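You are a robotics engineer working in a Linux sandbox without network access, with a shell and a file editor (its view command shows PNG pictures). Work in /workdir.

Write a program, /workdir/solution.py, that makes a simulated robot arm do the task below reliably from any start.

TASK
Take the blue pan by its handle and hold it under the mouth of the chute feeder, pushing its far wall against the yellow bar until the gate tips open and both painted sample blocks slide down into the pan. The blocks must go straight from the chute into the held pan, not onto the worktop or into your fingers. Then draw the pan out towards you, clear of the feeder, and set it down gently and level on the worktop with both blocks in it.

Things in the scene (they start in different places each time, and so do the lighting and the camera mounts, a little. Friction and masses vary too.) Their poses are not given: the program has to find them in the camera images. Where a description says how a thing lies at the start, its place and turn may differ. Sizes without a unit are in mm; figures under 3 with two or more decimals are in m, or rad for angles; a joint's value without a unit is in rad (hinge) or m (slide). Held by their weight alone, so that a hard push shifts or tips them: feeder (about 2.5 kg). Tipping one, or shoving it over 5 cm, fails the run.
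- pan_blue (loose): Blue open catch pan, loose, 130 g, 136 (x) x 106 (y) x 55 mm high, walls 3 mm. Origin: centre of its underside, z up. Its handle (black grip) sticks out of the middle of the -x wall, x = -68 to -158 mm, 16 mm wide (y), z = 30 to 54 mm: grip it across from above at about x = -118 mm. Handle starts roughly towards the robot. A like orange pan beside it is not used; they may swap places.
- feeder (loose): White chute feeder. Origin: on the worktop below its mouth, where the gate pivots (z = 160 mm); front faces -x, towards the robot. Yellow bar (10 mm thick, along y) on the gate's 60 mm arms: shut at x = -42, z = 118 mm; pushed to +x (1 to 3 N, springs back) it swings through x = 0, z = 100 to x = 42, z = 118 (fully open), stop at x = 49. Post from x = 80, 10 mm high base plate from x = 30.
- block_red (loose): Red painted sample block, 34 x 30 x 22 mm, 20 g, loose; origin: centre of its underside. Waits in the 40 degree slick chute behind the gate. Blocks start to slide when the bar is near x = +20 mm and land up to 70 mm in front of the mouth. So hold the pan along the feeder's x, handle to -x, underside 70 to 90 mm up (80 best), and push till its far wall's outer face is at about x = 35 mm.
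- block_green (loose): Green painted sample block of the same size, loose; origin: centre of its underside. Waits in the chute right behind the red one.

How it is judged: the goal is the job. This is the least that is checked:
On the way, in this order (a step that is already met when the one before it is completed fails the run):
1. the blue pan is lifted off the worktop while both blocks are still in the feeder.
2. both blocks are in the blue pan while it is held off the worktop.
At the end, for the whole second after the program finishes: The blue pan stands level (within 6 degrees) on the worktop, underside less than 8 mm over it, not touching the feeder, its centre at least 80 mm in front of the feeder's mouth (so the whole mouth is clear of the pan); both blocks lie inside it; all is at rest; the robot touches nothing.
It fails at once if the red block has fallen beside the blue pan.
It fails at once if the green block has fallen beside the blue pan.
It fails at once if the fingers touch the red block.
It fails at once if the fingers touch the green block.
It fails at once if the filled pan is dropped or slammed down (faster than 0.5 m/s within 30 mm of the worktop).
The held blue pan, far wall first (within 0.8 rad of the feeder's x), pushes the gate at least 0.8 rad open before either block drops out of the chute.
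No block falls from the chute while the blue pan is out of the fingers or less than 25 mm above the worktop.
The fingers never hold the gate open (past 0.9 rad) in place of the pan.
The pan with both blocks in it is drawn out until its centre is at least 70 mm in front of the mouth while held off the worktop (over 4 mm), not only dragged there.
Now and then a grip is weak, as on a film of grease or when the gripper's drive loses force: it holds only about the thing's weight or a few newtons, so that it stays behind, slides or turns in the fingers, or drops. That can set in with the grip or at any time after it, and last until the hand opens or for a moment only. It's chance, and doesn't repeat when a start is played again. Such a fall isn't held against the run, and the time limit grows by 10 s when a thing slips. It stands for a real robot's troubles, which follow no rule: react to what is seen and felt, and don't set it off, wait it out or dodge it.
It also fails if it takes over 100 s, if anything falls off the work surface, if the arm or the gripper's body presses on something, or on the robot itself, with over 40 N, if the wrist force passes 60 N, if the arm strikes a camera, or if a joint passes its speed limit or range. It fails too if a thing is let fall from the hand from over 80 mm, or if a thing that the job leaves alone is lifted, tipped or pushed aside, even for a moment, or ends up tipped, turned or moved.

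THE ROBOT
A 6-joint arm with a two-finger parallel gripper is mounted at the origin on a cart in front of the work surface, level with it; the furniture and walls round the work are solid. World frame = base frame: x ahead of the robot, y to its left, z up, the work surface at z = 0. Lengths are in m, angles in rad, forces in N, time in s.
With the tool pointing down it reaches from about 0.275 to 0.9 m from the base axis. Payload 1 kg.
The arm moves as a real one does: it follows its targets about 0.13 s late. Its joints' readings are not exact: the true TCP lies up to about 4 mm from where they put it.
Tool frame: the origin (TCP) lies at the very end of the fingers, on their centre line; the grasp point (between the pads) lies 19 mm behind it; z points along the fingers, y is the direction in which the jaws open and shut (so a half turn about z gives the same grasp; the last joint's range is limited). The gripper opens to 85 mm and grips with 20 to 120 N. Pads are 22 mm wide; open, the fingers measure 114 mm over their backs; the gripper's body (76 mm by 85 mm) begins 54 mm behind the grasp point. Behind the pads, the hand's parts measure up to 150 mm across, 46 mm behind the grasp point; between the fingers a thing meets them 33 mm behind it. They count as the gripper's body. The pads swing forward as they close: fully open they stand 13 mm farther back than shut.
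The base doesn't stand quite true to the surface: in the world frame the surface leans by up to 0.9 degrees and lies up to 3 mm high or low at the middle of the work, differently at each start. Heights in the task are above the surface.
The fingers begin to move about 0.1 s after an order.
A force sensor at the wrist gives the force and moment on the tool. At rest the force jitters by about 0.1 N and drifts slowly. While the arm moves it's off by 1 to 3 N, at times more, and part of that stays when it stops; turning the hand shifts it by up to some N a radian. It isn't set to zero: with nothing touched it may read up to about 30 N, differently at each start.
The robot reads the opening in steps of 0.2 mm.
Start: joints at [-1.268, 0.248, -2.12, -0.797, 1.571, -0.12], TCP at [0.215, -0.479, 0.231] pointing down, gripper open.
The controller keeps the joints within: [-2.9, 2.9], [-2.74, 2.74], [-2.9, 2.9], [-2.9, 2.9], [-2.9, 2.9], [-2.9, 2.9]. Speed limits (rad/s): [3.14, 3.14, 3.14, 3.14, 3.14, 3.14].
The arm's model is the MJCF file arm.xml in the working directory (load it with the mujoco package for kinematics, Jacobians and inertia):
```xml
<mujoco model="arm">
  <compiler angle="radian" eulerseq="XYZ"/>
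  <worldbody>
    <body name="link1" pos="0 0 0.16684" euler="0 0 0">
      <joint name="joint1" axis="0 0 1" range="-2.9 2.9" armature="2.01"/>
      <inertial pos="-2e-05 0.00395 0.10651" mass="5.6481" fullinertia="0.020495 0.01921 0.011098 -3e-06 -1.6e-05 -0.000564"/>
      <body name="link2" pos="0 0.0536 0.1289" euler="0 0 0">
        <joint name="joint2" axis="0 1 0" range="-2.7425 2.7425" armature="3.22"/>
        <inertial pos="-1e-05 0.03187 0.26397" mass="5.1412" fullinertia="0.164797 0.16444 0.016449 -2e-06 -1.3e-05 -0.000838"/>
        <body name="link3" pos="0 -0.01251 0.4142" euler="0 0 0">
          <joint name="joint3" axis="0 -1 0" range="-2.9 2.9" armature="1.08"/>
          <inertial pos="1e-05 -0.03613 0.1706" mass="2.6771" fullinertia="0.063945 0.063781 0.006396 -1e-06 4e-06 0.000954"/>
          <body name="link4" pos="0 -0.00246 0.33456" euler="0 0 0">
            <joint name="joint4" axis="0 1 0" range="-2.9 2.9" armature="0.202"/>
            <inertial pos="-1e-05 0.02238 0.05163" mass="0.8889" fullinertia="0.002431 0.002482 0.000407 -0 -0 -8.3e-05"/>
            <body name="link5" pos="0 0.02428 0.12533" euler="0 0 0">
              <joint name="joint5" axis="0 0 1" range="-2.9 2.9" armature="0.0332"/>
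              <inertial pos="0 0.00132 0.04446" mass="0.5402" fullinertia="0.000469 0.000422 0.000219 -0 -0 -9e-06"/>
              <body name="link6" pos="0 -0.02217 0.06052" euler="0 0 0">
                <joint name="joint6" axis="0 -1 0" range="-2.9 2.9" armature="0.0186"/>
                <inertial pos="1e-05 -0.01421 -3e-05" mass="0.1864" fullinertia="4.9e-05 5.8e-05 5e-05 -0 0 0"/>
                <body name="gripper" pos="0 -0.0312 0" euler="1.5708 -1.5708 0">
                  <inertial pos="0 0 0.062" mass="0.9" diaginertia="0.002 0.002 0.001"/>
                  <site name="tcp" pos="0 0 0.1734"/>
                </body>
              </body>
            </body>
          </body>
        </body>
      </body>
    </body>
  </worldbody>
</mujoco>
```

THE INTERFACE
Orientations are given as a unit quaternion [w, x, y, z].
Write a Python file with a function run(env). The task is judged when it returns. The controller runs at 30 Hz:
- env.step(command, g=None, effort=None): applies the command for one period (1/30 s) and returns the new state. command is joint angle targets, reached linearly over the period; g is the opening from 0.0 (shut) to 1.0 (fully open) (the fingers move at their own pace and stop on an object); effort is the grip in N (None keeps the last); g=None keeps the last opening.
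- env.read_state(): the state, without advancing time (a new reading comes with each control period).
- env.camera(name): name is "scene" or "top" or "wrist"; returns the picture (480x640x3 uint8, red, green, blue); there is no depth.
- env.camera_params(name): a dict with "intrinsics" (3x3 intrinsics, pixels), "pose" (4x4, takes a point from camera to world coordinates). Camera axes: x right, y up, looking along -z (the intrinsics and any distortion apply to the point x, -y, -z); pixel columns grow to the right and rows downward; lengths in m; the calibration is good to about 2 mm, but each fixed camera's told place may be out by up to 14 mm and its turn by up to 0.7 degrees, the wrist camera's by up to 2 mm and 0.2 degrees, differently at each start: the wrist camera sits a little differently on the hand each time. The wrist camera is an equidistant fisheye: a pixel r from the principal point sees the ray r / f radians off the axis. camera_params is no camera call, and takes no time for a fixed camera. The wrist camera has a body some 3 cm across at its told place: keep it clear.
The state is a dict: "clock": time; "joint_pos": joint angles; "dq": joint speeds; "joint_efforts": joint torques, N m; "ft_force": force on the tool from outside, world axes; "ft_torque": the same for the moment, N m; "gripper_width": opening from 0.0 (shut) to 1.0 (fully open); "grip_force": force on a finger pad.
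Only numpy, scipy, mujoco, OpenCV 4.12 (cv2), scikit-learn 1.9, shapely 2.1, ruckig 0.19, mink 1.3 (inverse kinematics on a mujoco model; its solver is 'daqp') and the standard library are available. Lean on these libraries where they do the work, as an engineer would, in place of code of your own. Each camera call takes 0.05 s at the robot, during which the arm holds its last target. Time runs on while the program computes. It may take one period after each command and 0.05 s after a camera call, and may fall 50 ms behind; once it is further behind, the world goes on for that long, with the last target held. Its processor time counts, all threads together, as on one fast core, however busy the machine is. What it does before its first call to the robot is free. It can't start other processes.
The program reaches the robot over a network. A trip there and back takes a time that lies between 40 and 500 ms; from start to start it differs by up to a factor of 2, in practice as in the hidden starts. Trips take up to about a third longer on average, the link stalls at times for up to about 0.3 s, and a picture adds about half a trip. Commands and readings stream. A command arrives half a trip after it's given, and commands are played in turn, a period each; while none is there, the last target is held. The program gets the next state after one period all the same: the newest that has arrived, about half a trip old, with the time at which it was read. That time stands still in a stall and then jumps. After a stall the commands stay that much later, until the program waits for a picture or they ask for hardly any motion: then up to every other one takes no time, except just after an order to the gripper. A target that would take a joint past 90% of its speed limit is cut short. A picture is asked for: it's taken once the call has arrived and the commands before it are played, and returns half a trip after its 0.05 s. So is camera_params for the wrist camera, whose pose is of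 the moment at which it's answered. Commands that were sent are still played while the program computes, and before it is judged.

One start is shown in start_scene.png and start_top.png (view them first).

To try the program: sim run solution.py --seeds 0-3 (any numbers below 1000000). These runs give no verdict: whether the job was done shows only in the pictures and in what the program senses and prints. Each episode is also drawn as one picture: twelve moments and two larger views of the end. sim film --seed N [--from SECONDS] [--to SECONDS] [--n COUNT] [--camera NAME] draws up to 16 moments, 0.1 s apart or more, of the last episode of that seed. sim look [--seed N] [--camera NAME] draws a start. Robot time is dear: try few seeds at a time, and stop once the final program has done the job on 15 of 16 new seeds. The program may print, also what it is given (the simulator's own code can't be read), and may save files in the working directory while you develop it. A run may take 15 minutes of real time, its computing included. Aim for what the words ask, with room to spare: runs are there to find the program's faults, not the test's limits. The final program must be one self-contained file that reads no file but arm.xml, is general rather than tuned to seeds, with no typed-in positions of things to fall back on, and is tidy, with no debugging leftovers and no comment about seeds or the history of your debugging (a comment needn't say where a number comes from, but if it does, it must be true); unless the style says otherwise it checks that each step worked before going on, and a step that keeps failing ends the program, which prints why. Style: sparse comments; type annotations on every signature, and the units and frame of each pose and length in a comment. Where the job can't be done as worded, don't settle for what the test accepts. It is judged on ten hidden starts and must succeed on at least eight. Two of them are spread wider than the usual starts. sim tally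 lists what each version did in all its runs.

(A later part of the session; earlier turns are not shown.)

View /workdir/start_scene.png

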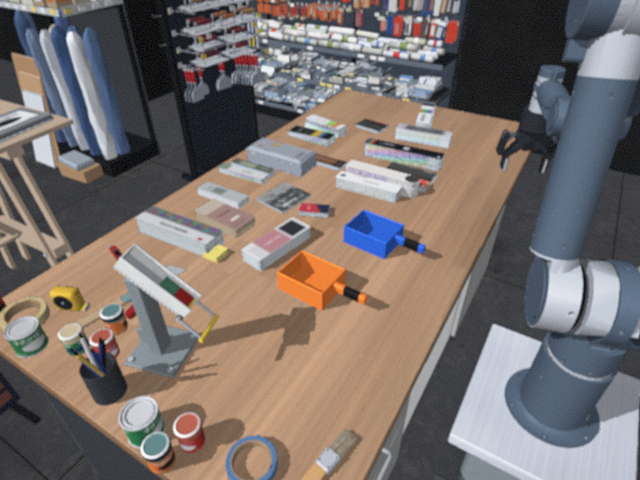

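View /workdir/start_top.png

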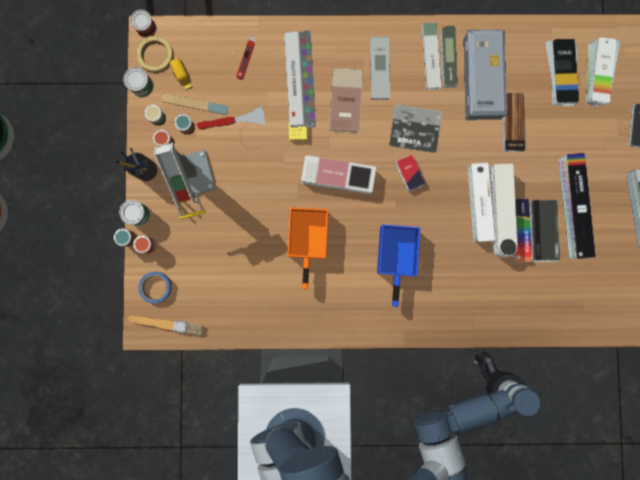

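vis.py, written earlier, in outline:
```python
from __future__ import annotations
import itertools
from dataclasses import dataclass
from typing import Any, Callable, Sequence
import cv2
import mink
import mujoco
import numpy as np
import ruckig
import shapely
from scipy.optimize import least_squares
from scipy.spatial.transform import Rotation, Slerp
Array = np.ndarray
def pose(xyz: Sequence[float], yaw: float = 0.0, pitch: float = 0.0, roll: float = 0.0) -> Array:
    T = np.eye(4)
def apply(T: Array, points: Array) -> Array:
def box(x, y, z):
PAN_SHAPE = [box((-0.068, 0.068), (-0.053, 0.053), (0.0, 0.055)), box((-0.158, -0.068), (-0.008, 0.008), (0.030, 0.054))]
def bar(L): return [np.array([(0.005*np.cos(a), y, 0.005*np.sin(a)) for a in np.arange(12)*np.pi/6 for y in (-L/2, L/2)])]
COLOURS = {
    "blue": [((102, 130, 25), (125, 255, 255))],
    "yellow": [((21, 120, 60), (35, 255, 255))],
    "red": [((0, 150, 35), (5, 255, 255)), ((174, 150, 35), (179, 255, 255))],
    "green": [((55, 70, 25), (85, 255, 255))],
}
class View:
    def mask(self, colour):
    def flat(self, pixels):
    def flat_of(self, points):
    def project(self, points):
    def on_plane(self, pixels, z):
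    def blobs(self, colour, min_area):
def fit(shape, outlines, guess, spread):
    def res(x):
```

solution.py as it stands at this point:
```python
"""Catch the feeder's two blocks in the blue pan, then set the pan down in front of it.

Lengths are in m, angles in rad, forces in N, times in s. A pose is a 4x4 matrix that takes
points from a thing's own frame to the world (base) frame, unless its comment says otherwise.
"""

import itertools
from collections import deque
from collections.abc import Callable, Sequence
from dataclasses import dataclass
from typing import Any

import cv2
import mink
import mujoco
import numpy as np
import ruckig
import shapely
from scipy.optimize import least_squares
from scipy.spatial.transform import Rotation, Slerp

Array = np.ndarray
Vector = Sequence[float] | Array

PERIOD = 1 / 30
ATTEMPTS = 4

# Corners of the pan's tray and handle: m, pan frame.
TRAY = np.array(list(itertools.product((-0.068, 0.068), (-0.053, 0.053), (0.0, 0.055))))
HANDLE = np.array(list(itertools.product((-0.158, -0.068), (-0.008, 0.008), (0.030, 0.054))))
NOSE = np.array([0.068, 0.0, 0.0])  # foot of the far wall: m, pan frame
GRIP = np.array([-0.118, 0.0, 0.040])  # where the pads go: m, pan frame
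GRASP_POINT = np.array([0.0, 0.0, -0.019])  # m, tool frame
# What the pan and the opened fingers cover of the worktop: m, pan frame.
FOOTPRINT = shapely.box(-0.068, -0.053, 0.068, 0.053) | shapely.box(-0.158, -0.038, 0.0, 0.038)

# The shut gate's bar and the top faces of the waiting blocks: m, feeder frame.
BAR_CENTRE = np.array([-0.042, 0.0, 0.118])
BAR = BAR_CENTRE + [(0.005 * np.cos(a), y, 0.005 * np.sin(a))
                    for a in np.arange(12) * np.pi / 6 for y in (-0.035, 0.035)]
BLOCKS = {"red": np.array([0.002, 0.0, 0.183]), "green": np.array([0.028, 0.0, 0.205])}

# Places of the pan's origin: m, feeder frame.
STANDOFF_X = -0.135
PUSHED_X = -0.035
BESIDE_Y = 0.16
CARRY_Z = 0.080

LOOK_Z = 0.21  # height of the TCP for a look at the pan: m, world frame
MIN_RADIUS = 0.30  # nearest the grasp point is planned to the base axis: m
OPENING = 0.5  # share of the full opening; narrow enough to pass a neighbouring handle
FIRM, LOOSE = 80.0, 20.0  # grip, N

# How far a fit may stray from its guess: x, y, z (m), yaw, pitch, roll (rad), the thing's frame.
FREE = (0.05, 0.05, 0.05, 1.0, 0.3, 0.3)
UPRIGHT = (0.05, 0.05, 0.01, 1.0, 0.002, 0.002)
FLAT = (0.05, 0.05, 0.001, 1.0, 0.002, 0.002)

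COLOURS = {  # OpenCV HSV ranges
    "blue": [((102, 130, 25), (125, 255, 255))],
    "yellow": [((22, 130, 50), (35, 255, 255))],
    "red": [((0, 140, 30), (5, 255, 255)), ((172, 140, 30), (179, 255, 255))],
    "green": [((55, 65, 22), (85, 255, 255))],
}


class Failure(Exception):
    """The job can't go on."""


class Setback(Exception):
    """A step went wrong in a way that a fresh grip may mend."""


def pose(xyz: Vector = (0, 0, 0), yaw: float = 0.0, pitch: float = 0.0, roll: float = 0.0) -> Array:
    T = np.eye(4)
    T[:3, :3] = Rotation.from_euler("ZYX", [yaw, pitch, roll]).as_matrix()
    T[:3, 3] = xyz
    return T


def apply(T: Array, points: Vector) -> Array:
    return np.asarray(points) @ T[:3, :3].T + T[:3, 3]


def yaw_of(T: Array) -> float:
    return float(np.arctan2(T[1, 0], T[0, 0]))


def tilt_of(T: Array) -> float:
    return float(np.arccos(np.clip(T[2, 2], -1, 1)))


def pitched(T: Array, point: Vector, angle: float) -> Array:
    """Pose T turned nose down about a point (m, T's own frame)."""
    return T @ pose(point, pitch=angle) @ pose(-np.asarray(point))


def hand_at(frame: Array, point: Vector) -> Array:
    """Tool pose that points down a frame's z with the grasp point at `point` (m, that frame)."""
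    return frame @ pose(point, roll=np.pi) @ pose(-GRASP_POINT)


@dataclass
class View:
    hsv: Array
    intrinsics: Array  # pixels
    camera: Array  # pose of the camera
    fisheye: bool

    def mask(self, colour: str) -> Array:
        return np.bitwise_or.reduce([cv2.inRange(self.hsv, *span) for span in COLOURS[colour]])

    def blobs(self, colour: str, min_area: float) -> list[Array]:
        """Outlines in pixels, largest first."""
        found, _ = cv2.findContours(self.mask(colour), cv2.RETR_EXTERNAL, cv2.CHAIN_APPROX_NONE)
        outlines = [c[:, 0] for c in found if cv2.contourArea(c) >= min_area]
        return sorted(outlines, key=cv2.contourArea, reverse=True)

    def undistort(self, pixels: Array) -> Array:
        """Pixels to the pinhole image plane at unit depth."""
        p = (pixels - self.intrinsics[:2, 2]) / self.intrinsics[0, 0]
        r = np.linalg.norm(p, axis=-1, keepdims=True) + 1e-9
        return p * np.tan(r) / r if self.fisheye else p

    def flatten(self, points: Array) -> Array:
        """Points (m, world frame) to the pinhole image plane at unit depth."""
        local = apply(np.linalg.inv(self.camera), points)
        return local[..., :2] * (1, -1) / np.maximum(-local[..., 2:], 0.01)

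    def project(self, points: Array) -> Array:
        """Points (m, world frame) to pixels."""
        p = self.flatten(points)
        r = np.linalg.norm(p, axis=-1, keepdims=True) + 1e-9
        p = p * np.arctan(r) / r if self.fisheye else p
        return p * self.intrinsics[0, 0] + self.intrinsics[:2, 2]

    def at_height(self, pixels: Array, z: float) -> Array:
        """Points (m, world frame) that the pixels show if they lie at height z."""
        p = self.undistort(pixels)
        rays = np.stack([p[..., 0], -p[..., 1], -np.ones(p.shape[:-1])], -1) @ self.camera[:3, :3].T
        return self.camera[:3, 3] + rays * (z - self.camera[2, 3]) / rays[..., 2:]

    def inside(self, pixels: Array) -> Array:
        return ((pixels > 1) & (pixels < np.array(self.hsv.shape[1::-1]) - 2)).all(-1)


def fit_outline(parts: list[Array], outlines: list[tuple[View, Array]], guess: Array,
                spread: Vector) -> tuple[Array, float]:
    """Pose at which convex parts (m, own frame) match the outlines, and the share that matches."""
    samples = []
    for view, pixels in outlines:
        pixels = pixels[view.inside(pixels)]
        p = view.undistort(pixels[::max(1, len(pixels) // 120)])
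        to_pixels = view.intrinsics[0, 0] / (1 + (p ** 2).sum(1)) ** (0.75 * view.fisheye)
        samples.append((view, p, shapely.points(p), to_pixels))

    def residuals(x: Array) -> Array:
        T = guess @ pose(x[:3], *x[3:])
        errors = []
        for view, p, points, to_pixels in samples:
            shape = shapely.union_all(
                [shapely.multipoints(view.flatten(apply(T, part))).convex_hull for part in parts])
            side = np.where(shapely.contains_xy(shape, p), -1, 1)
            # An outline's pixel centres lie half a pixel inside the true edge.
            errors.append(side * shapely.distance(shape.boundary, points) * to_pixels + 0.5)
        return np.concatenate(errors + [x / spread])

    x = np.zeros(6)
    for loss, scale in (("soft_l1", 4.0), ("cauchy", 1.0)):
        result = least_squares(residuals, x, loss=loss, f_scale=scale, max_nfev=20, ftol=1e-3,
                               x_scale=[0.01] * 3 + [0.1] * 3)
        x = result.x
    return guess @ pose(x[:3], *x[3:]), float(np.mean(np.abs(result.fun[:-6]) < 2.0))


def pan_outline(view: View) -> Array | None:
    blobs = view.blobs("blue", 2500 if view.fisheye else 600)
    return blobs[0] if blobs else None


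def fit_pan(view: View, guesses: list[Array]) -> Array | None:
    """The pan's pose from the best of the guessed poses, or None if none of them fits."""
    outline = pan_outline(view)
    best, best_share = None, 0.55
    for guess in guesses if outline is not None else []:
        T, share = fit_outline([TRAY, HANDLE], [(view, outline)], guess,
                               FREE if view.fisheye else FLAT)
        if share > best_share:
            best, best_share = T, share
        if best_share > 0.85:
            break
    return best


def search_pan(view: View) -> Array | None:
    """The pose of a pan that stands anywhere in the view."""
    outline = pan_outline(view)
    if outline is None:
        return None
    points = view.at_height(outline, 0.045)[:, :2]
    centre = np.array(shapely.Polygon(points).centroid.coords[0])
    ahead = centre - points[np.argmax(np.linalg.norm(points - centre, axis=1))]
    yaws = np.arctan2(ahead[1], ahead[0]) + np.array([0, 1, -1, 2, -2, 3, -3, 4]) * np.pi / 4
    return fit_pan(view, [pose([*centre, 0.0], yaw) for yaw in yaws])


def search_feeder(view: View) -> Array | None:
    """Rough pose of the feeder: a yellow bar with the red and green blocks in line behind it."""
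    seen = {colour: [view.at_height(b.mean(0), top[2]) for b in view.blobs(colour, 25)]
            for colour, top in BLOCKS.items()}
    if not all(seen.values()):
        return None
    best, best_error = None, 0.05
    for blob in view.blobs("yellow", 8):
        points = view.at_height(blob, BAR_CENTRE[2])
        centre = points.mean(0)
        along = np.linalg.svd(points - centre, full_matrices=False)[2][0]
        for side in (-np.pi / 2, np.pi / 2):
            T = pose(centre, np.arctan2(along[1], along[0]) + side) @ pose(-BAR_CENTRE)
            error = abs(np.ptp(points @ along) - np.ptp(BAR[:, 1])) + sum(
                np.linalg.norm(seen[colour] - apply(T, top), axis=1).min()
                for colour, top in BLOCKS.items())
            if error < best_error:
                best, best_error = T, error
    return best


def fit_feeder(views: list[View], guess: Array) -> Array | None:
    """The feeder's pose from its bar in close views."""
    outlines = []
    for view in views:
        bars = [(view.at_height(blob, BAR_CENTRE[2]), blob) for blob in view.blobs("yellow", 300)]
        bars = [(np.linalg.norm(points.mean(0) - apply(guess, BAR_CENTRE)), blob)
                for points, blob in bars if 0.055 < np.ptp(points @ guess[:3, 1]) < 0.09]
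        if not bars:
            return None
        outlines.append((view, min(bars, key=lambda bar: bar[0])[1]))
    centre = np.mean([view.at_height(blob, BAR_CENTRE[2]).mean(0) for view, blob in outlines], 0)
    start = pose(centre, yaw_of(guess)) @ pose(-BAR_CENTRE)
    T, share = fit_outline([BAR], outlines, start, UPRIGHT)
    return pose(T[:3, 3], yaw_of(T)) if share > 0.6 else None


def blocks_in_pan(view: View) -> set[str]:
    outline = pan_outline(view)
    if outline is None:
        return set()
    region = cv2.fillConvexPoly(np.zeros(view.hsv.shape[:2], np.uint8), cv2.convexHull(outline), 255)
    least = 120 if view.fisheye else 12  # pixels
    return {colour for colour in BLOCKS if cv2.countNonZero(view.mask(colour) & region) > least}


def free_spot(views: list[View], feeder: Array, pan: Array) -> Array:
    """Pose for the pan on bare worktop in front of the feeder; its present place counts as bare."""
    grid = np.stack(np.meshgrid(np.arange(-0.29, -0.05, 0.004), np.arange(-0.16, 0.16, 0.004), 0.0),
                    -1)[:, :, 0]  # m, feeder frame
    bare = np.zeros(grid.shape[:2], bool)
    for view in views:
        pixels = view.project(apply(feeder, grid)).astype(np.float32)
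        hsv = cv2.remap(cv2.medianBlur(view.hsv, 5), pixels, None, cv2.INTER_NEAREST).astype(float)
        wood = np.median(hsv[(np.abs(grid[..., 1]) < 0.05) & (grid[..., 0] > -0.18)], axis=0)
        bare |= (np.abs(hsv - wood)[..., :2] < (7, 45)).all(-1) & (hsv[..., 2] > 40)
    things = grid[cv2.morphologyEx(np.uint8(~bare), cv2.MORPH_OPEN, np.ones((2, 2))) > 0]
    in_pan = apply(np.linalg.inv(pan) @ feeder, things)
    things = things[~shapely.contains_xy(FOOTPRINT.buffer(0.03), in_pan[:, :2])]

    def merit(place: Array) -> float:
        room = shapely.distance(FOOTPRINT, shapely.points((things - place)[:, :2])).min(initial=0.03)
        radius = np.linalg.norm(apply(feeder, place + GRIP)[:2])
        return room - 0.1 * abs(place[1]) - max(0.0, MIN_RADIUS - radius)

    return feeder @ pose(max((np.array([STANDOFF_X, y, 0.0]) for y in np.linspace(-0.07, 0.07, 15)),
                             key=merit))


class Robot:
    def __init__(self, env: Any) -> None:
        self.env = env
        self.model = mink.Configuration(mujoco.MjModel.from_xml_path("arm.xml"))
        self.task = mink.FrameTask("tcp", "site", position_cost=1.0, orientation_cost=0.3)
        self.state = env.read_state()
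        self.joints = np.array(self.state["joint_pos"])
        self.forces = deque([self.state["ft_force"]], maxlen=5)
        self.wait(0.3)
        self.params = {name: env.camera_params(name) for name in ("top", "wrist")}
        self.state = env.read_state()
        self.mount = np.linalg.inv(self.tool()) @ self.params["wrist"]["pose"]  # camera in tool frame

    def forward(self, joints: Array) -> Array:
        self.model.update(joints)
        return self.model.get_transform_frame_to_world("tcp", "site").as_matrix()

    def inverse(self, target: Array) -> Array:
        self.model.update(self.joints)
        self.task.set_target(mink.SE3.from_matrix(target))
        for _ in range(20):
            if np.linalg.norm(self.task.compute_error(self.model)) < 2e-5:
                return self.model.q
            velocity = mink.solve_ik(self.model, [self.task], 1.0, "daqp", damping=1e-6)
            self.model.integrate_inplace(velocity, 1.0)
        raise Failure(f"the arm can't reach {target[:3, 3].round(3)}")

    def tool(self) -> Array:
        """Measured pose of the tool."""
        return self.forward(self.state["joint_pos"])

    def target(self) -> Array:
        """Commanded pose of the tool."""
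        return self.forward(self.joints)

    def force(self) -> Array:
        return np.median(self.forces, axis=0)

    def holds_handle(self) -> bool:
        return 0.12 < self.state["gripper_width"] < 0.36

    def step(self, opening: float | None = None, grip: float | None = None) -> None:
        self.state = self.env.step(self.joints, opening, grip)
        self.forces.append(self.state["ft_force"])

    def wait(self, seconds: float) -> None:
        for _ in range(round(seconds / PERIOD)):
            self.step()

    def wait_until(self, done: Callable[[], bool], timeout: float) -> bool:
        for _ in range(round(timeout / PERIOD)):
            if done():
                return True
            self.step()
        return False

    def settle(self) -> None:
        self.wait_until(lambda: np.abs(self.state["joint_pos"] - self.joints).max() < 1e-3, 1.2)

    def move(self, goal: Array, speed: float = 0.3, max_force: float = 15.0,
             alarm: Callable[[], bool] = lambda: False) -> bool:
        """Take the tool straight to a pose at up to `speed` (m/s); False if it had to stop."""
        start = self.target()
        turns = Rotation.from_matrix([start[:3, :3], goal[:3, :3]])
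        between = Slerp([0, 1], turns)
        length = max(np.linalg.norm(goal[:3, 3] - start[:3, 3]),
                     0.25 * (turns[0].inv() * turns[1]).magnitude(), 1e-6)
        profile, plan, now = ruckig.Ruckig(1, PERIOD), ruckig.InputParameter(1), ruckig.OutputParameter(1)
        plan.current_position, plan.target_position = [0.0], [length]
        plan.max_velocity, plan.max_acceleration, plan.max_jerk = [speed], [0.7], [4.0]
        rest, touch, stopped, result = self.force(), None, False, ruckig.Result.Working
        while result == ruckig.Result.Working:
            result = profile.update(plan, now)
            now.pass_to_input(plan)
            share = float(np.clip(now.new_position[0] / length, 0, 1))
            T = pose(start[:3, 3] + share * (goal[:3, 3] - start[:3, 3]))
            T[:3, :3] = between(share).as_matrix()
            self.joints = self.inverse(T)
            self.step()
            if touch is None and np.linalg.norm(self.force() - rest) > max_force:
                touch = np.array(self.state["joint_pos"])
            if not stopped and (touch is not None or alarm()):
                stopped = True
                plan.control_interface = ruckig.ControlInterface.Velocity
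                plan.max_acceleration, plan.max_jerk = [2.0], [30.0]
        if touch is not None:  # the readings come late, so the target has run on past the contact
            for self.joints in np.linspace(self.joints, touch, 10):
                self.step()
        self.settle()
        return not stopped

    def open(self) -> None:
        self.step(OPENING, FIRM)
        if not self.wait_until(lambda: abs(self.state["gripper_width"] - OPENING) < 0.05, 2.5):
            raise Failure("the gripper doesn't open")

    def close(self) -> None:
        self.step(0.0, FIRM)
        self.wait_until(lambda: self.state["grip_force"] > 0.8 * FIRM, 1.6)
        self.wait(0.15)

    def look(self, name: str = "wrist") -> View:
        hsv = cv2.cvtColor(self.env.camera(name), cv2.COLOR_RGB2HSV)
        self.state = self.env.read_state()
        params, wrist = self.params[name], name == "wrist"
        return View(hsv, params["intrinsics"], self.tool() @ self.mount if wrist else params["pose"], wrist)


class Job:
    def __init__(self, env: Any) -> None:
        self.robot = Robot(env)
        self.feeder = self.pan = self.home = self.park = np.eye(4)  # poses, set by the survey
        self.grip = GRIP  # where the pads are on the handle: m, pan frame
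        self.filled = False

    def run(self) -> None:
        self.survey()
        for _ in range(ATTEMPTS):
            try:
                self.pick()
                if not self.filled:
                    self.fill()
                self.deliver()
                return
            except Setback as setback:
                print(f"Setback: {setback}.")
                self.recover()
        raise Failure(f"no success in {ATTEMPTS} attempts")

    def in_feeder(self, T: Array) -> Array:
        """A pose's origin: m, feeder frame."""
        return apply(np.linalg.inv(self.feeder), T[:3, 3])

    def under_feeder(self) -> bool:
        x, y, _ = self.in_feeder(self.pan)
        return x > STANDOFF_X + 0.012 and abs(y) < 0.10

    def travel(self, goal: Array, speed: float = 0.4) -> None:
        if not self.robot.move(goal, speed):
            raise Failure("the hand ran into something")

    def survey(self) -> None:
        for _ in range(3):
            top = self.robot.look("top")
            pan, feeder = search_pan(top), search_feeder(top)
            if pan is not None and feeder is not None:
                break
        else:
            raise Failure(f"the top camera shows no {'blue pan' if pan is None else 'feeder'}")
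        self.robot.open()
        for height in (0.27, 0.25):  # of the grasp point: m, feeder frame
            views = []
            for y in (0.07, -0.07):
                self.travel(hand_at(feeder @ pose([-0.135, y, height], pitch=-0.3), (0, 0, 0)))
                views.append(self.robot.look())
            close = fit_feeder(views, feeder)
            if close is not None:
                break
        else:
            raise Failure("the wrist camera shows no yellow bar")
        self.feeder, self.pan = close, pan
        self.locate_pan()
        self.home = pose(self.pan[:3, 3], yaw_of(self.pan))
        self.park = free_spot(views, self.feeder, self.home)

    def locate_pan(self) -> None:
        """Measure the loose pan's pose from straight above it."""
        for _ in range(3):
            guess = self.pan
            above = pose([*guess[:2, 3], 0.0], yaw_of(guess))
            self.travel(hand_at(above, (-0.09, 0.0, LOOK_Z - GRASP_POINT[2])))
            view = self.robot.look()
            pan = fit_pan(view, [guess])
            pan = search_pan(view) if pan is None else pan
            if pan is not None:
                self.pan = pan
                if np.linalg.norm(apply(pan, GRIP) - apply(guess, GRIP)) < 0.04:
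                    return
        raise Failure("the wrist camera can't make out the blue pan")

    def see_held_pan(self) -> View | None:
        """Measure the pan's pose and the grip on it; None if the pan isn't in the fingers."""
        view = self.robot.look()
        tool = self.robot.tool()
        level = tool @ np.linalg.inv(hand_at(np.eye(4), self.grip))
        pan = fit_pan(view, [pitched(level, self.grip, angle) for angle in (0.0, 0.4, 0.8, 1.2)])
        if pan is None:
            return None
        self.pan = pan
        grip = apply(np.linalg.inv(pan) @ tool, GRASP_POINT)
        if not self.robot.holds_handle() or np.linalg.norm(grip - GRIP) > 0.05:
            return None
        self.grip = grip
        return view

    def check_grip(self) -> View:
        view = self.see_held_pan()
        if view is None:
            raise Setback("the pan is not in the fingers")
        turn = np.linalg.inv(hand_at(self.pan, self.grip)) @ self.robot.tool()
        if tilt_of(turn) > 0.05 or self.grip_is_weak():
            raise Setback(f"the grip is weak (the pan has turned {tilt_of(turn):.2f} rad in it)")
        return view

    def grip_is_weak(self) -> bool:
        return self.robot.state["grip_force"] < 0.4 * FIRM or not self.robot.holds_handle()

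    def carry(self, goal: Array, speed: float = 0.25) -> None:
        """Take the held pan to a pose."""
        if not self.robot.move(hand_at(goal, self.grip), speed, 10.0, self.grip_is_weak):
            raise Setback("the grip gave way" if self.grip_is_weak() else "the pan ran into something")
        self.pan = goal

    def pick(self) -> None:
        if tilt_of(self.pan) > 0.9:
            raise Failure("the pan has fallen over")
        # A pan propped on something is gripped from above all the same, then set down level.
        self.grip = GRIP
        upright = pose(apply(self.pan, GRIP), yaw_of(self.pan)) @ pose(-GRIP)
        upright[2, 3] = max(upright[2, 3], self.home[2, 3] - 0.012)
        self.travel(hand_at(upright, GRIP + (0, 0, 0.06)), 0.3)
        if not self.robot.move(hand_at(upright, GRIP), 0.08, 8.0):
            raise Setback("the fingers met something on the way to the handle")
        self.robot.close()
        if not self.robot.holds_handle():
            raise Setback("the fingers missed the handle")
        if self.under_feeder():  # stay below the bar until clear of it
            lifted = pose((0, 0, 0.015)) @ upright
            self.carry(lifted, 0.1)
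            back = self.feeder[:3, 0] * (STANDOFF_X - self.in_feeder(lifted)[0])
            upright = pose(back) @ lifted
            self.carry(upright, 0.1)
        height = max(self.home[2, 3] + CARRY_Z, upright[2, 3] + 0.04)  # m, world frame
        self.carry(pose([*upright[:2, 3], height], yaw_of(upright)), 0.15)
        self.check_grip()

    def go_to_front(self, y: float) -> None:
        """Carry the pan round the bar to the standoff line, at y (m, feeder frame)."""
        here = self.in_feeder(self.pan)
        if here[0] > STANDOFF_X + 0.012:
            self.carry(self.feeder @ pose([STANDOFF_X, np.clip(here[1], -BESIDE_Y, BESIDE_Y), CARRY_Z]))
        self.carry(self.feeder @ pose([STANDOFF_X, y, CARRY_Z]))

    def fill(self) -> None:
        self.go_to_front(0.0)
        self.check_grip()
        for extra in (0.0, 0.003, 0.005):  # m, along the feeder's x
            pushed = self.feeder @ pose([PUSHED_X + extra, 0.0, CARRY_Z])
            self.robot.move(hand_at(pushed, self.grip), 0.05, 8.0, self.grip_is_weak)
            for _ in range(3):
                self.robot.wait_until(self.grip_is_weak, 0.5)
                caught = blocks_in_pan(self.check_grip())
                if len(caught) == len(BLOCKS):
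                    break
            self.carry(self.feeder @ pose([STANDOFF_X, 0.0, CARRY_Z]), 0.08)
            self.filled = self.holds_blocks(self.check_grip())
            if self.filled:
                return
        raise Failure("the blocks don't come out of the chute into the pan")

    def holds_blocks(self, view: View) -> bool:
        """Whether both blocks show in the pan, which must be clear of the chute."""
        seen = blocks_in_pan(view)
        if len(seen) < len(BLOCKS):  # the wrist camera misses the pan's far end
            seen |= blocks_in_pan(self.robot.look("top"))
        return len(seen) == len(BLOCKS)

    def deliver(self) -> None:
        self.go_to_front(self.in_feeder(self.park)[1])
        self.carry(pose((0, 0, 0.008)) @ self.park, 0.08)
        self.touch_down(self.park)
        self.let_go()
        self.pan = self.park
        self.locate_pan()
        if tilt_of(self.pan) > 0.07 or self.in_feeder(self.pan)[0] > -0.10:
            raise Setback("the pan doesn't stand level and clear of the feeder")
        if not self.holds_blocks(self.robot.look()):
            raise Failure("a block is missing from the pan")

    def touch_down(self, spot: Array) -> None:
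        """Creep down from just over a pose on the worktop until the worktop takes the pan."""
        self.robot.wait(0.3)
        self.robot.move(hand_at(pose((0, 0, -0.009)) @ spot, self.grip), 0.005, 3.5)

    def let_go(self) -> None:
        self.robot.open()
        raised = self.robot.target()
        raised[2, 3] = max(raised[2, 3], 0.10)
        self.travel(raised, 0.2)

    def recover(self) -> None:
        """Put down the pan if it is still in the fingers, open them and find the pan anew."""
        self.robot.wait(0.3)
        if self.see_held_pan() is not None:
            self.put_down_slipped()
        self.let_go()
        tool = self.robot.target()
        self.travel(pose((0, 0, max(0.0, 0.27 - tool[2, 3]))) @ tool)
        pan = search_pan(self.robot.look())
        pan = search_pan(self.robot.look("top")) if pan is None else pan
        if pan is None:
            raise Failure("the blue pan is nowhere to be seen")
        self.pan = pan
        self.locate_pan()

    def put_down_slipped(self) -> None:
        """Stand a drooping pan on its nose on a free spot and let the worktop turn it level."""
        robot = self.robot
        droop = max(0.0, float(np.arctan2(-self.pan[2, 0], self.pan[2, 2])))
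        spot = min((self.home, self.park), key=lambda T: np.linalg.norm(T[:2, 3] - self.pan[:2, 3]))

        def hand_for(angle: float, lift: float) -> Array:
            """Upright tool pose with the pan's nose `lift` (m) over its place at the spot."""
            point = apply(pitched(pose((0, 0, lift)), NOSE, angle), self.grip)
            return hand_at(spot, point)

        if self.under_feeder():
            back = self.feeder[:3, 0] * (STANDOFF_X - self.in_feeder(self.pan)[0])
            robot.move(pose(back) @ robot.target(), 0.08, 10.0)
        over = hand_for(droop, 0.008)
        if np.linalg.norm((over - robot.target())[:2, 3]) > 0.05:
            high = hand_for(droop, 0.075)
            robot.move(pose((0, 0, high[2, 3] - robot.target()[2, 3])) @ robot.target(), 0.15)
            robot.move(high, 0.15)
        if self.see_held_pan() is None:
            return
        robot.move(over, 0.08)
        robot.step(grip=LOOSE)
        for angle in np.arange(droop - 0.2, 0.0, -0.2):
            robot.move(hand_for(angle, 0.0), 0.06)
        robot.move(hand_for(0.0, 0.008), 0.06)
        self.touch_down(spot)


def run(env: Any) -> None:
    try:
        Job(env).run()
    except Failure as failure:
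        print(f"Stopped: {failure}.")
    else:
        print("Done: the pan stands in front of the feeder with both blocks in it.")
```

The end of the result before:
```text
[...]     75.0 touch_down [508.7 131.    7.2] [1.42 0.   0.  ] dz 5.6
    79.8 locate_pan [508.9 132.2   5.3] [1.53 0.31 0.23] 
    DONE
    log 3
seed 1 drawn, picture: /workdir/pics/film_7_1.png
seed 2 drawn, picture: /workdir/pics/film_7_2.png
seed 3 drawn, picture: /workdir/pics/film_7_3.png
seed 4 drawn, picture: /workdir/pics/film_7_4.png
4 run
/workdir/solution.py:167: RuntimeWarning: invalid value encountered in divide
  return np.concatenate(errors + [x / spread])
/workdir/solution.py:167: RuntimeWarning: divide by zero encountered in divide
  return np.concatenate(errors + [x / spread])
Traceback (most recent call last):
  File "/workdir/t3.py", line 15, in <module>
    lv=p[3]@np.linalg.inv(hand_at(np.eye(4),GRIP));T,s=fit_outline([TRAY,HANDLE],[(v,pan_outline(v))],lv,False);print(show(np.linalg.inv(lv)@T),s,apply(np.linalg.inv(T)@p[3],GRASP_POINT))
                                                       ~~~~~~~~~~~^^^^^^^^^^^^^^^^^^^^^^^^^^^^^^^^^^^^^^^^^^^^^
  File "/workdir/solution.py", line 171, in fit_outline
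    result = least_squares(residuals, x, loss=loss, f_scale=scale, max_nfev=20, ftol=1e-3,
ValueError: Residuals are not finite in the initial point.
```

```bash
cd /workdir; cat > t4.py <<'E'
from solution import *
import pickle,sys
def load(n): 
    V,L=pickle.load(open(f'd/r{n}.pkl','rb')); return [(t,View(**v)) for t,v in V],L
def at(V,t): return min(V,key=lambda v:abs(v[0]-t))[1]
if __name__=='__main__':
    I=[];M=[]
    for n,t in ((2,23.2),(2,39.8),(3,18.8)):
        v=at(load(n)[0],t);I.append(cv2.cvtColor(v.hsv,cv2.COLOR_HSV2BGR));m=I[-1]//2;m[v.mask('blue')>0]=(255,128,0);cv2.polylines(m,[pan_outline(v)],True,(0,0,255));M.append(m)
    cv2.imwrite('m.png',np.vstack([np.hstack(I),np.hstack(M)]))
E
python t4.py
```

View /workdir/m.png

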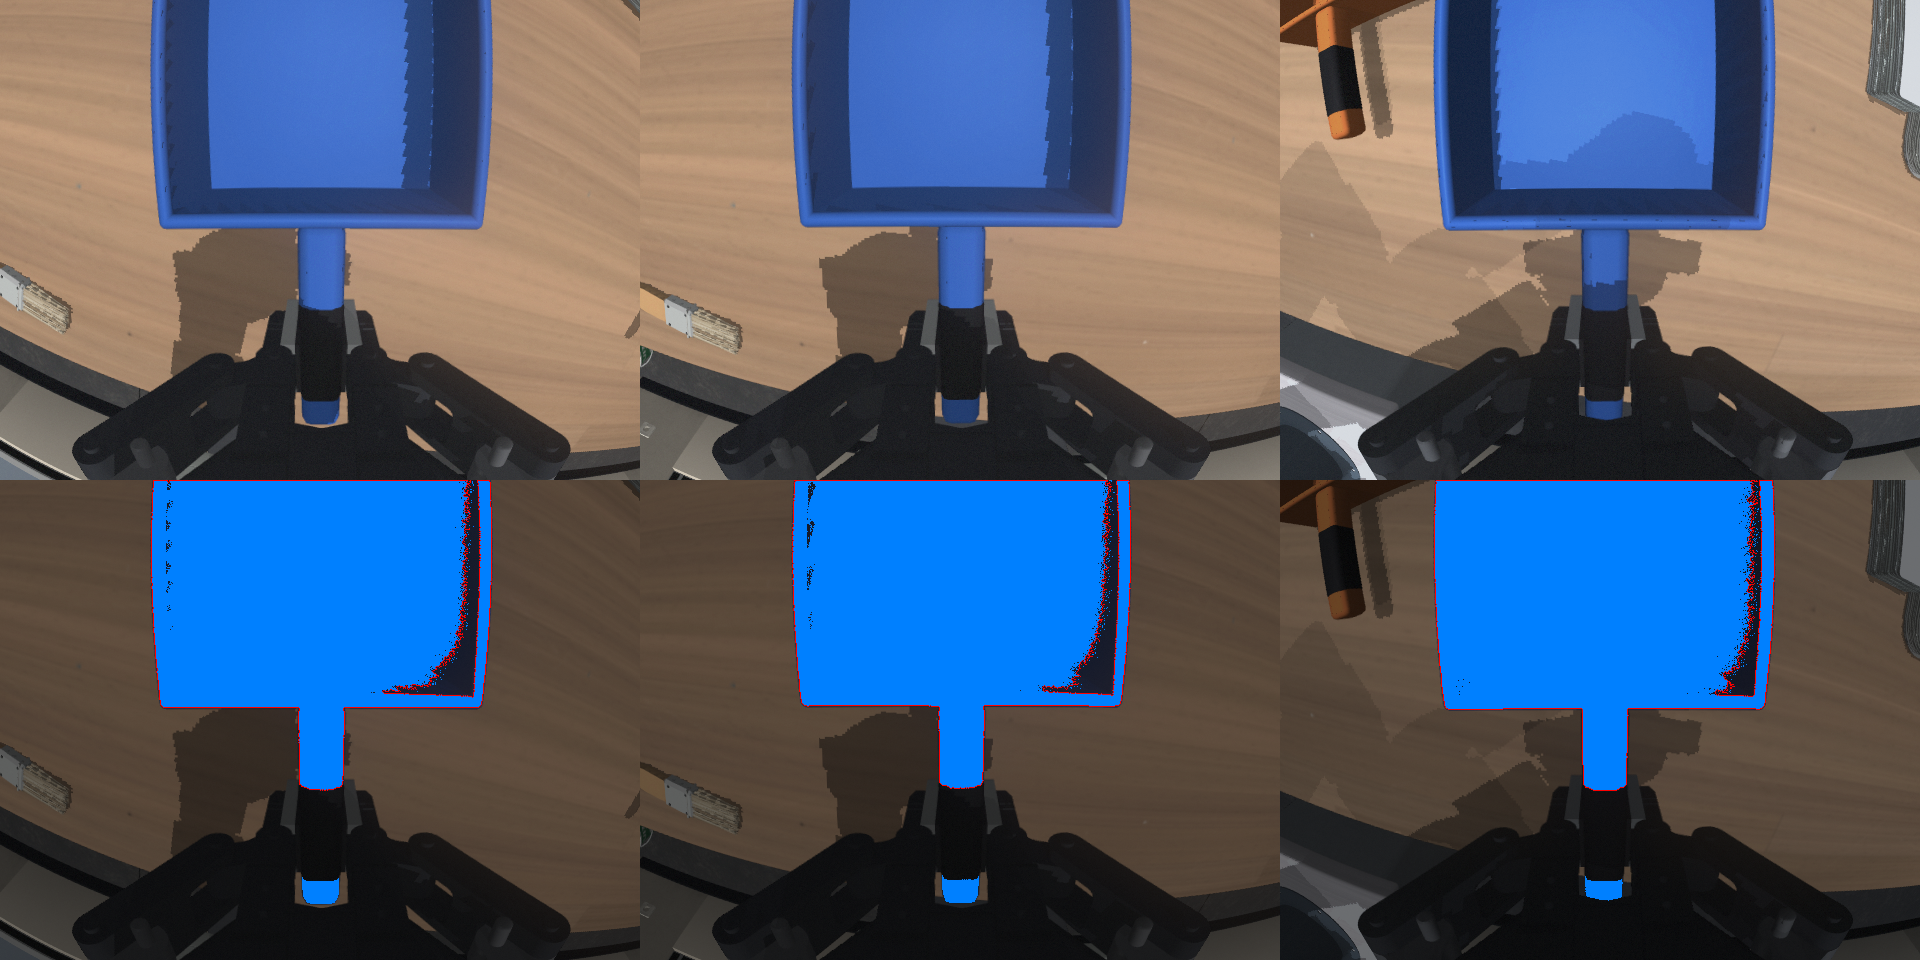

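```bash
cd /workdir; cat > t5.py <<'E'
from t4 import *
R=[]
for n in range(4):
    V,_=load(n);F=fit_feeder([V[1][1],V[2][1]],search_feeder(V[0][1]));row=[]
    grid = np.stack(np.meshgrid(np.arange(-0.29, -0.05, 0.004), np.arange(-0.16, 0.16, 0.004), 0.0),-1)[:, :, 0]
    for _,view in V[1:3]:
        pixels = view.project(apply(F, grid)).astype(np.float32)
        hsv = cv2.remap(cv2.medianBlur(view.hsv, 5), pixels, None, cv2.INTER_NEAREST).astype(float)
        wood = np.median(hsv[(np.abs(grid[..., 1]) < 0.05) & (grid[..., 0] > -0.18)], axis=0)
        b=(np.abs(hsv - wood)[..., :2] < (7, 45)).all(-1) & (hsv[..., 2] > 40)
        im=cv2.cvtColor(view.hsv,cv2.COLOR_HSV2BGR)
        for p,k in zip(pixels.reshape(-1,2).astype(int),b.ravel()): cv2.circle(im,tuple(p),1 if not k else 0,(0,255,0) if k else (255,0,255),-1)
        row.append(im)
        px=lambda P:view.hsv[tuple(view.project(apply(F,P))[::-1].astype(int))]
        print(n,'wood',wood,'bar',px(BAR_CENTRE),[px(b) for b in BLOCKS.values()])
    R.append(np.vstack(row))
cv2.imwrite('m.png',cv2.resize(np.hstack(R),None,fx=.78,fy=.78,interpolation=cv2.INTER_AREA))
E
python t5.py
```

View /workdir/m.png

```text
0 wood [ 14.  83. 138.] bar [ 24 149 185] [array([  0, 173, 115], dtype=uint8), array([76, 93, 74], dtype=uint8)]
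0 wood [ 14.  83. 136.] bar [ 25 140 193] [array([  1, 172, 113], dtype=uint8), array([76, 89, 72], dtype=uint8)]
1 wood [ 15.  81. 160.] bar [ 25 134 225] [array([  1, 172, 132], dtype=uint8), array([ 76,  89, 100], dtype=uint8)]
1 wood [ 15.  82. 157.] bar [ 24 147 207] [array([  1, 173, 130], dtype=uint8), array([ 74,  87, 100], dtype=uint8)]
2 wood [ 14.  89. 134.] bar [ 25 140 193] [array([  2, 149, 101], dtype=uint8), array([70, 68, 86], dtype=uint8)]
2 wood [ 14.  89. 139.] bar [ 24 146 199] [array([  2, 155, 105], dtype=uint8), array([70, 72, 89], dtype=uint8)]
3 wood [ 14.  83. 141.] bar [ 32 134 167] [array([  1, 169, 124], dtype=uint8), array([75, 85, 84], dtype=uint8)]
3 wood [ 14.  83. 137.] bar [ 31 140 159] [array([  0, 176, 119], dtype=uint8), array([77, 94, 81], dtype=uint8)]
```

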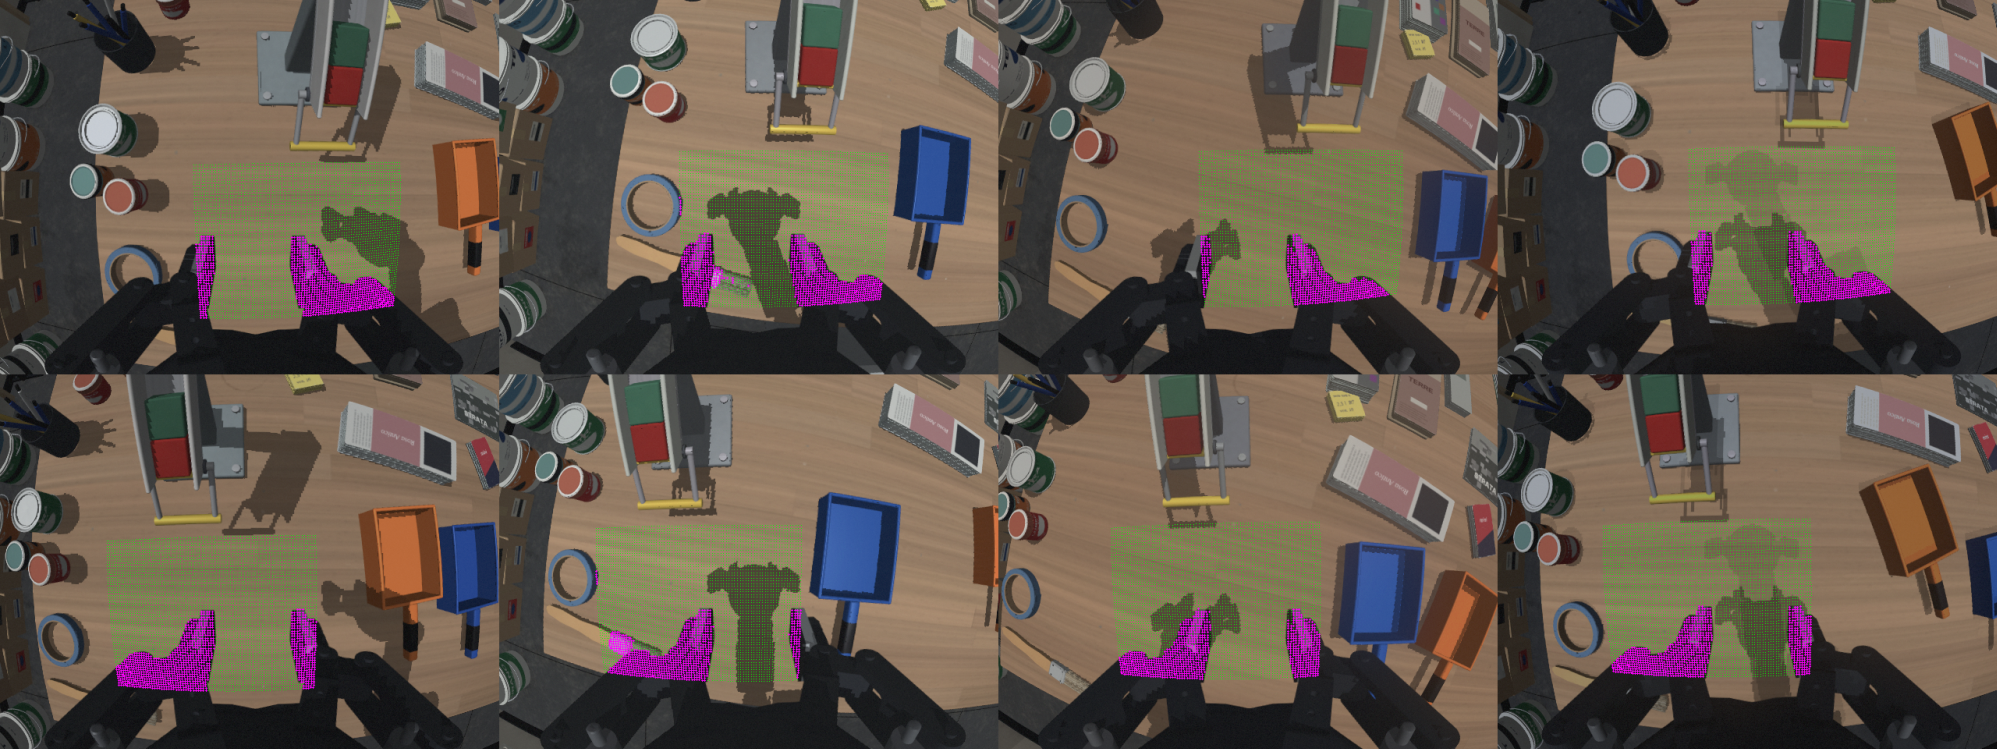

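```bash
cd /workdir; cat > ed.py <<'E'
class Ed:
    def __init__(s): s.s=open('solution.py').read()
    def __call__(s,a,b):
        assert s.s.count(a)==1,(s.s.count(a),a)
        s.s=s.s.replace(a,b)
    def between(s,a,b,new):
        i=s.s.index(a);j=s.s.index(b,i);s.s=s.s[:i]+new+s.s[j:]
    def save(s): open('solution.py','w').write(s.s)
E
python - <<'E'
from ed import Ed
r=Ed()
r.between('COLOURS = {','\n\nclass Failure','''# OpenCV hue range, then the least saturation in the top camera and in the paler wrist camera.
COLOURS = {
    "blue": (102, 128, 130, 100),
    "yellow": (21, 38, 125, 100),
    "red": (171, 185, 130, 110),
    "green": (52, 88, 55, 40),
}
''')
r('''        return np.bitwise_or.reduce([cv2.inRange(self.hsv, *span) for span in COLOURS[colour]])
''','''        low, high, *saturations = COLOURS[colour]
        hue, saturation, value = cv2.split(self.hsv)
        in_range = (hue.astype(np.int16) - low) % 180 <= high - low
        return np.uint8(in_range & (saturation >= saturations[self.fisheye]) & (value >= 28))
''')
r('''    blobs = view.blobs("blue", 2500 if view.fisheye else 600)
    return blobs[0] if blobs else None
''','''    blobs = view.blobs("blue", 2500 if view.fisheye else 600)
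    if not blobs:
        return None
    # Glare or a block in the pan would leave a notch where the picture's edge cuts the pan.
    region = cv2.fillPoly(np.zeros(view.hsv.shape[:2], np.uint8), [blobs[0]], 1)
    cut = np.flatnonzero(region[0])
    if len(cut):
        region[0, cut[0]:cut[-1]] = 1
    return cv2.findContours(region, cv2.RETR_EXTERNAL, cv2.CHAIN_APPROX_NONE)[0][0][:, 0]
''')
r("best, best_share = None, 0.55","best, best_share = None, 0.45")
r("cv2.convexHull(outline), 255)","cv2.convexHull(outline), 1)")
r("least = 120 if","least = 250 if")
r('''        self.robot.open()
        for height in''','''        for height in''')
r('''        self.feeder, self.pan = close, pan
''','''        self.feeder, self.pan = close, pan
        self.robot.step(OPENING, FIRM)
''')
r('''        self.park = free_spot(views, self.feeder, self.home)
''','''        self.park = free_spot(views, self.feeder, self.home)
        self.park[2, 3] = (self.feeder[2, 3] + self.home[2, 3]) / 2
''')
r("        self.filled = False\n","")
r('''                if not self.filled:
                    self.fill()''','''                if len(blocks_in_pan(self.check_grip())) < len(BLOCKS):
                    self.fill()''')
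r('''yaw_of(upright)), 0.15)
        self.check_grip()
''','''yaw_of(upright)), 0.15)
''')
r('''            self.filled = self.holds_blocks(self.check_grip())
            if self.filled:
''','''            if self.holds_blocks(self.check_grip()):
''')
r.between('    def see_held_pan','    def grip_is_weak','''    def see_held_pan(self) -> View | None:
        """Measure the pan's pose and the grip on it; None if the picture doesn't show them."""
        view = self.robot.look()
        tool = self.robot.tool()
        self.pan = tool @ np.linalg.inv(hand_at(np.eye(4), self.grip))
        pan = fit_pan(view, [pitched(self.pan, self.grip, angle) for angle in (0.0, 0.4, 0.8, 1.2)])
        if pan is None:
            return None
        self.pan, self.grip = pan, apply(np.linalg.inv(pan) @ tool, GRASP_POINT)
        return view

    def has_pan(self) -> bool:
        return self.robot.holds_handle() and bool(np.linalg.norm(self.grip - GRIP) < 0.05)

    def check_grip(self) -> View:
        view = self.see_held_pan() or self.see_held_pan()
        if view is None or not self.has_pan():
            raise Setback("the pan isn't seen in the fingers")
        turn = tilt_of(np.linalg.inv(hand_at(self.pan, self.grip)) @ self.robot.tool())
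        if turn > 0.06 or self.grip_is_weak():
            raise Setback(f"the grip is weak (the pan has turned {turn:.2f} rad in it)")
        return view

''')
r('''        if self.see_held_pan() is not None:
            self.put_down_slipped()''','''        self.see_held_pan()
        if self.has_pan():
            self.put_down_slipped()''')
r('''        if self.see_held_pan() is None:
            return
''','''        if not robot.holds_handle():
            return
''')
r("pose((0, 0, 0.008)) @ self.park","pose((0, 0, 0.009)) @ self.park")
r("pose((0, 0, -0.009)) @ spot","pose((0, 0, -0.011)) @ spot")
r("tilt_of(self.pan) > 0.07","tilt_of(self.pan) > 0.085")
r.save()
E
cat > t6.py <<'E'
from t4 import *
from vis import show
import glob,solution
for n in map(int,sys.argv[1:]):
    V,L=load(n);print(n,show(search_pan(V[0][1])),show(search_feeder(V[0][1])))
    F=fit_feeder([V[1][1],V[2][1]],search_feeder(V[0][1]));print('  F',show(F))
    for t,v in V[3:]:
        if v.fisheye:
            tool=v.camera@np.linalg.inv(np.array([[ 0.0011,0.9462,0.3236,0.0834],[1,-0.0009,-0.0007,-0.001],[-0.0003,0.3236,-0.9462,-0.1434],[0,0,0,1]]))
            g=tool@np.linalg.inv(hand_at(np.eye(4),GRIP)) if tool[2,3]<.18 else search_pan(v)
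            T,s=fit_outline([TRAY,HANDLE],[(v,pan_outline(v))],g,FREE);print('  ',round(t,1),show(T),round(s,2),blocks_in_pan(v))
E
python t6.py 0 1 2 3 | sed 's/array//g'
```

```text
0 (([ 5.69e+02, -2.52e+02, -1.00e-01]), ([ 6.65, -0.01, -0.  ])) (([663.1, 182.3,   0. ]), ([1.46, 0.  , 0.  ]))
  F (([648.2, 177.1,   2.5]), ([1.52, 0.  , 0.  ]))
   11.3 (([ 560.6, -253.9,    3.5]), ([ 6.85, -2.08, -0.01])) 0.98 set()
   17.9 (([ 558.9, -254.9,   83.2]), ([ 6.87, -0.31,  0.78])) 0.88 set()
   23.4 (([513.6, 173.5,  82.6]), ([ 1.77, -0.58,  0.1 ])) 0.9 set()
   27.3 (([613.6, 175.9,  82.2]), ([ 1.69, -0.41, -0.55])) 0.91 {'green', 'red'}
   30.1 (([513.7, 173.5,  83.3]), ([ 1.71, -0.56,  0.35])) 0.88 {'green', 'red'}
   42.1 (([516.5, 103.7,   6.6]), ([ 1.73, -0.51,  0.53])) 0.98 {'green', 'red'}
   42.7 (([517.2, 103.9,   6.6]), ([ 1.78, -1.49,  0.5 ])) 0.98 {'green', 'red'}
1 (([517.6,  -7.4,  -0.7]), ([ 3.75, -0.02,  0.08])) (([565.7, 237.6,   0. ]), ([9.27, 0.  , 0.  ]))
  F (([ 5.657e+02,  2.519e+02, -1.000e-01]), ([10.16,  0.  ,  0.  ]))
   12.4 (([520.5,   7.7,   3.2]), ([ 3.53, -1.93,  1.06])) 0.98 set()
   19.9 (([519.8,   6.1,  86.2]), ([ 3.6 , -1.05,  0.27])) 0.92 set()
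   24.4 (([433.3, 229. ,  81.2]), ([ 9.81, -1.01,  0.44])) 0.92 set()
   28.7 (([531.8, 245.8,  80.2]), ([ 9.74, -0.72,  0.38])) 0.92 {'green', 'red'}
   31.7 (([433.7, 229.1,  81.5]), ([ 9.78, -1.05,  0.53])) 0.92 {'green', 'red'}
   45.3 (([423.3, 289.3,   3.3]), ([ 9.93, -1.01,  0.47])) 0.98 {'green', 'red'}
   46.1 (([423.5, 289.2,   3.2]), ([ 9.87, -1.25,  0.46])) 0.98 {'green', 'red'}
2 (([ 5.844e+02, -1.214e+02, -3.000e-01]), ([11.65, -0.02, -0.03])) (([666.7, 157.5,   0. ]), ([15.82,  0.  ,  0.  ]))
  F (([675.9, 143. ,  -0.9]), ([16.5,  0. ,  0. ]))
   12.3 (([ 595.6, -138.4,    5.3]), ([11.75,  0.63, -1.15])) 0.98 set()
   19.7 (([ 595.4, -137.4,   83.3]), ([11.62,  0.57,  0.79])) 0.89 set()
   23.2 (([546.3, 105. ,  77.3]), ([16.47,  0.39,  0.39])) 0.92 set()
   24.4 (([546.3, 105. ,  77.3]), ([16.47,  0.39,  0.39])) 0.92 set()
   29.8 (([536.6,  97.9,   6.1]), ([7.88, 0.73, 0.43])) 0.98 set()
   32.4 (([537.2,  97.8,   5.5]), ([7.89, 0.3 , 0.34])) 0.98 set()
   39.8 (([537.4,  97.9,  82.5]), ([7.69, 0.65, 0.38])) 0.92 set()
   41.0 (([537.4,  97.8,  82.5]), ([7.71, 0.62, 0.13])) 0.92 set()
   45.2 (([529. ,  95.4,   6.1]), ([-0.89,  0.7 ,  0.93])) 0.98 set()
   47.8 (([529.4,  94.6,   5.2]), ([-0.96,  0.97,  0.1 ])) 0.98 set()
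   55.3 (([530. ,  94.8,  83.5]), ([-1.02,  0.58,  0.17])) 0.92 set()
   56.6 (([530. ,  94.7,  83.5]), ([-1.01,  0.55, -0.04])) 0.92 set()
   60.8 (([522.5,  94.3,   5.8]), ([-10.75,   0.92,   0.44])) 0.98 set()
   63.4 (([523.1,  94. ,   5.1]), ([-10.82,   0.73,   0.25])) 0.98 set()
   70.8 (([524. ,  94.1,  83.3]), ([-10.97,   0.58,   0.62])) 0.91 set()
   72.1 (([524. ,  94.1,  83.3]), ([-10.97,   0.57,   0.61])) 0.91 set()
   76.3 (([514.2,  93.4,   5.8]), ([-20.55,   0.46,  -0.77])) 0.99 set()
   78.8 (([514.7,  94.1,   5.1]), ([-20.57,   1.01,   0.25])) 0.98 set()
3 (([ 4.986e+02, -3.165e+02, -2.000e-01]), ([11.19, -0.  , -6.44])) (([632.7, 204.1,   0. ]), ([0.57, 0.  , 0.  ]))
  F (([641.4, 204.4,   1.6]), ([1.67, 0.  , 0.  ]))
   12.1 (([ 513.7, -318.1,    8.1]), ([11.82,  0.26,  0.15])) 0.98 set()
   18.8 (([ 513.5, -318.8,   86.3]), ([11.84,  0.19,  0.62])) 0.87 set()
   19.9 (([ 513.5, -318.8,   86.3]), ([11.83,  0.14,  0.54])) 0.87 set()
   20.6 (([ 513.5, -318.8,   86.3]), ([11.84,  0.19,  0.62])) 0.87 set()
   32.6 (([ 513.9, -317.1,    9. ]), ([11.92,  0.86,  0.23])) 0.98 set()
   34.8 (([ 514.1, -317.4,    8. ]), ([11.89,  0.85,  0.12])) 0.98 set()
   41.7 (([ 514.4, -318. ,   85.9]), ([12.05,  0.05,  0.45])) 0.87 set()
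   45.9 (([506.9, 201.4,  78.9]), ([1.57, 0.2 , 0.22])) 0.89 set()
   47.0 (([506.9, 201.4,  78.9]), ([1.57, 0.2 , 0.28])) 0.87 set()
   50.5 (([517.1, 179. ,   5.8]), ([18.36, -0.35, -3.86])) 0.98 set()
   52.9 (([516.8, 181.5,   6. ]), ([18.25, -0.27, -0.02])) 0.98 set()
   59.7 (([517. , 180.6,  85.3]), ([18.47,  0.24, -0.34])) 0.91 set()
   62.1 (([506.7, 201.3,  78.4]), ([ 1.53,  0.27, -0.11])) 0.93 set()
   66.0 (([606.5, 203.9,  77.9]), ([1.51, 0.62, 0.74])) 0.87 {'green', 'red'}
   68.8 (([506.8, 201.2,  78.9]), ([ 1.55,  0.23, -0.32])) 0.9 {'green', 'red'}
   79.8 (([509.1, 131.8,   6.5]), ([ 1.48,  0.03, -0.13])) 0.98 {'green', 'red'}
   80.5 (([509. , 132.1,   6.2]), ([ 1.5 , -0.06,  0.21])) 0.98 {'green', 'red'}
```

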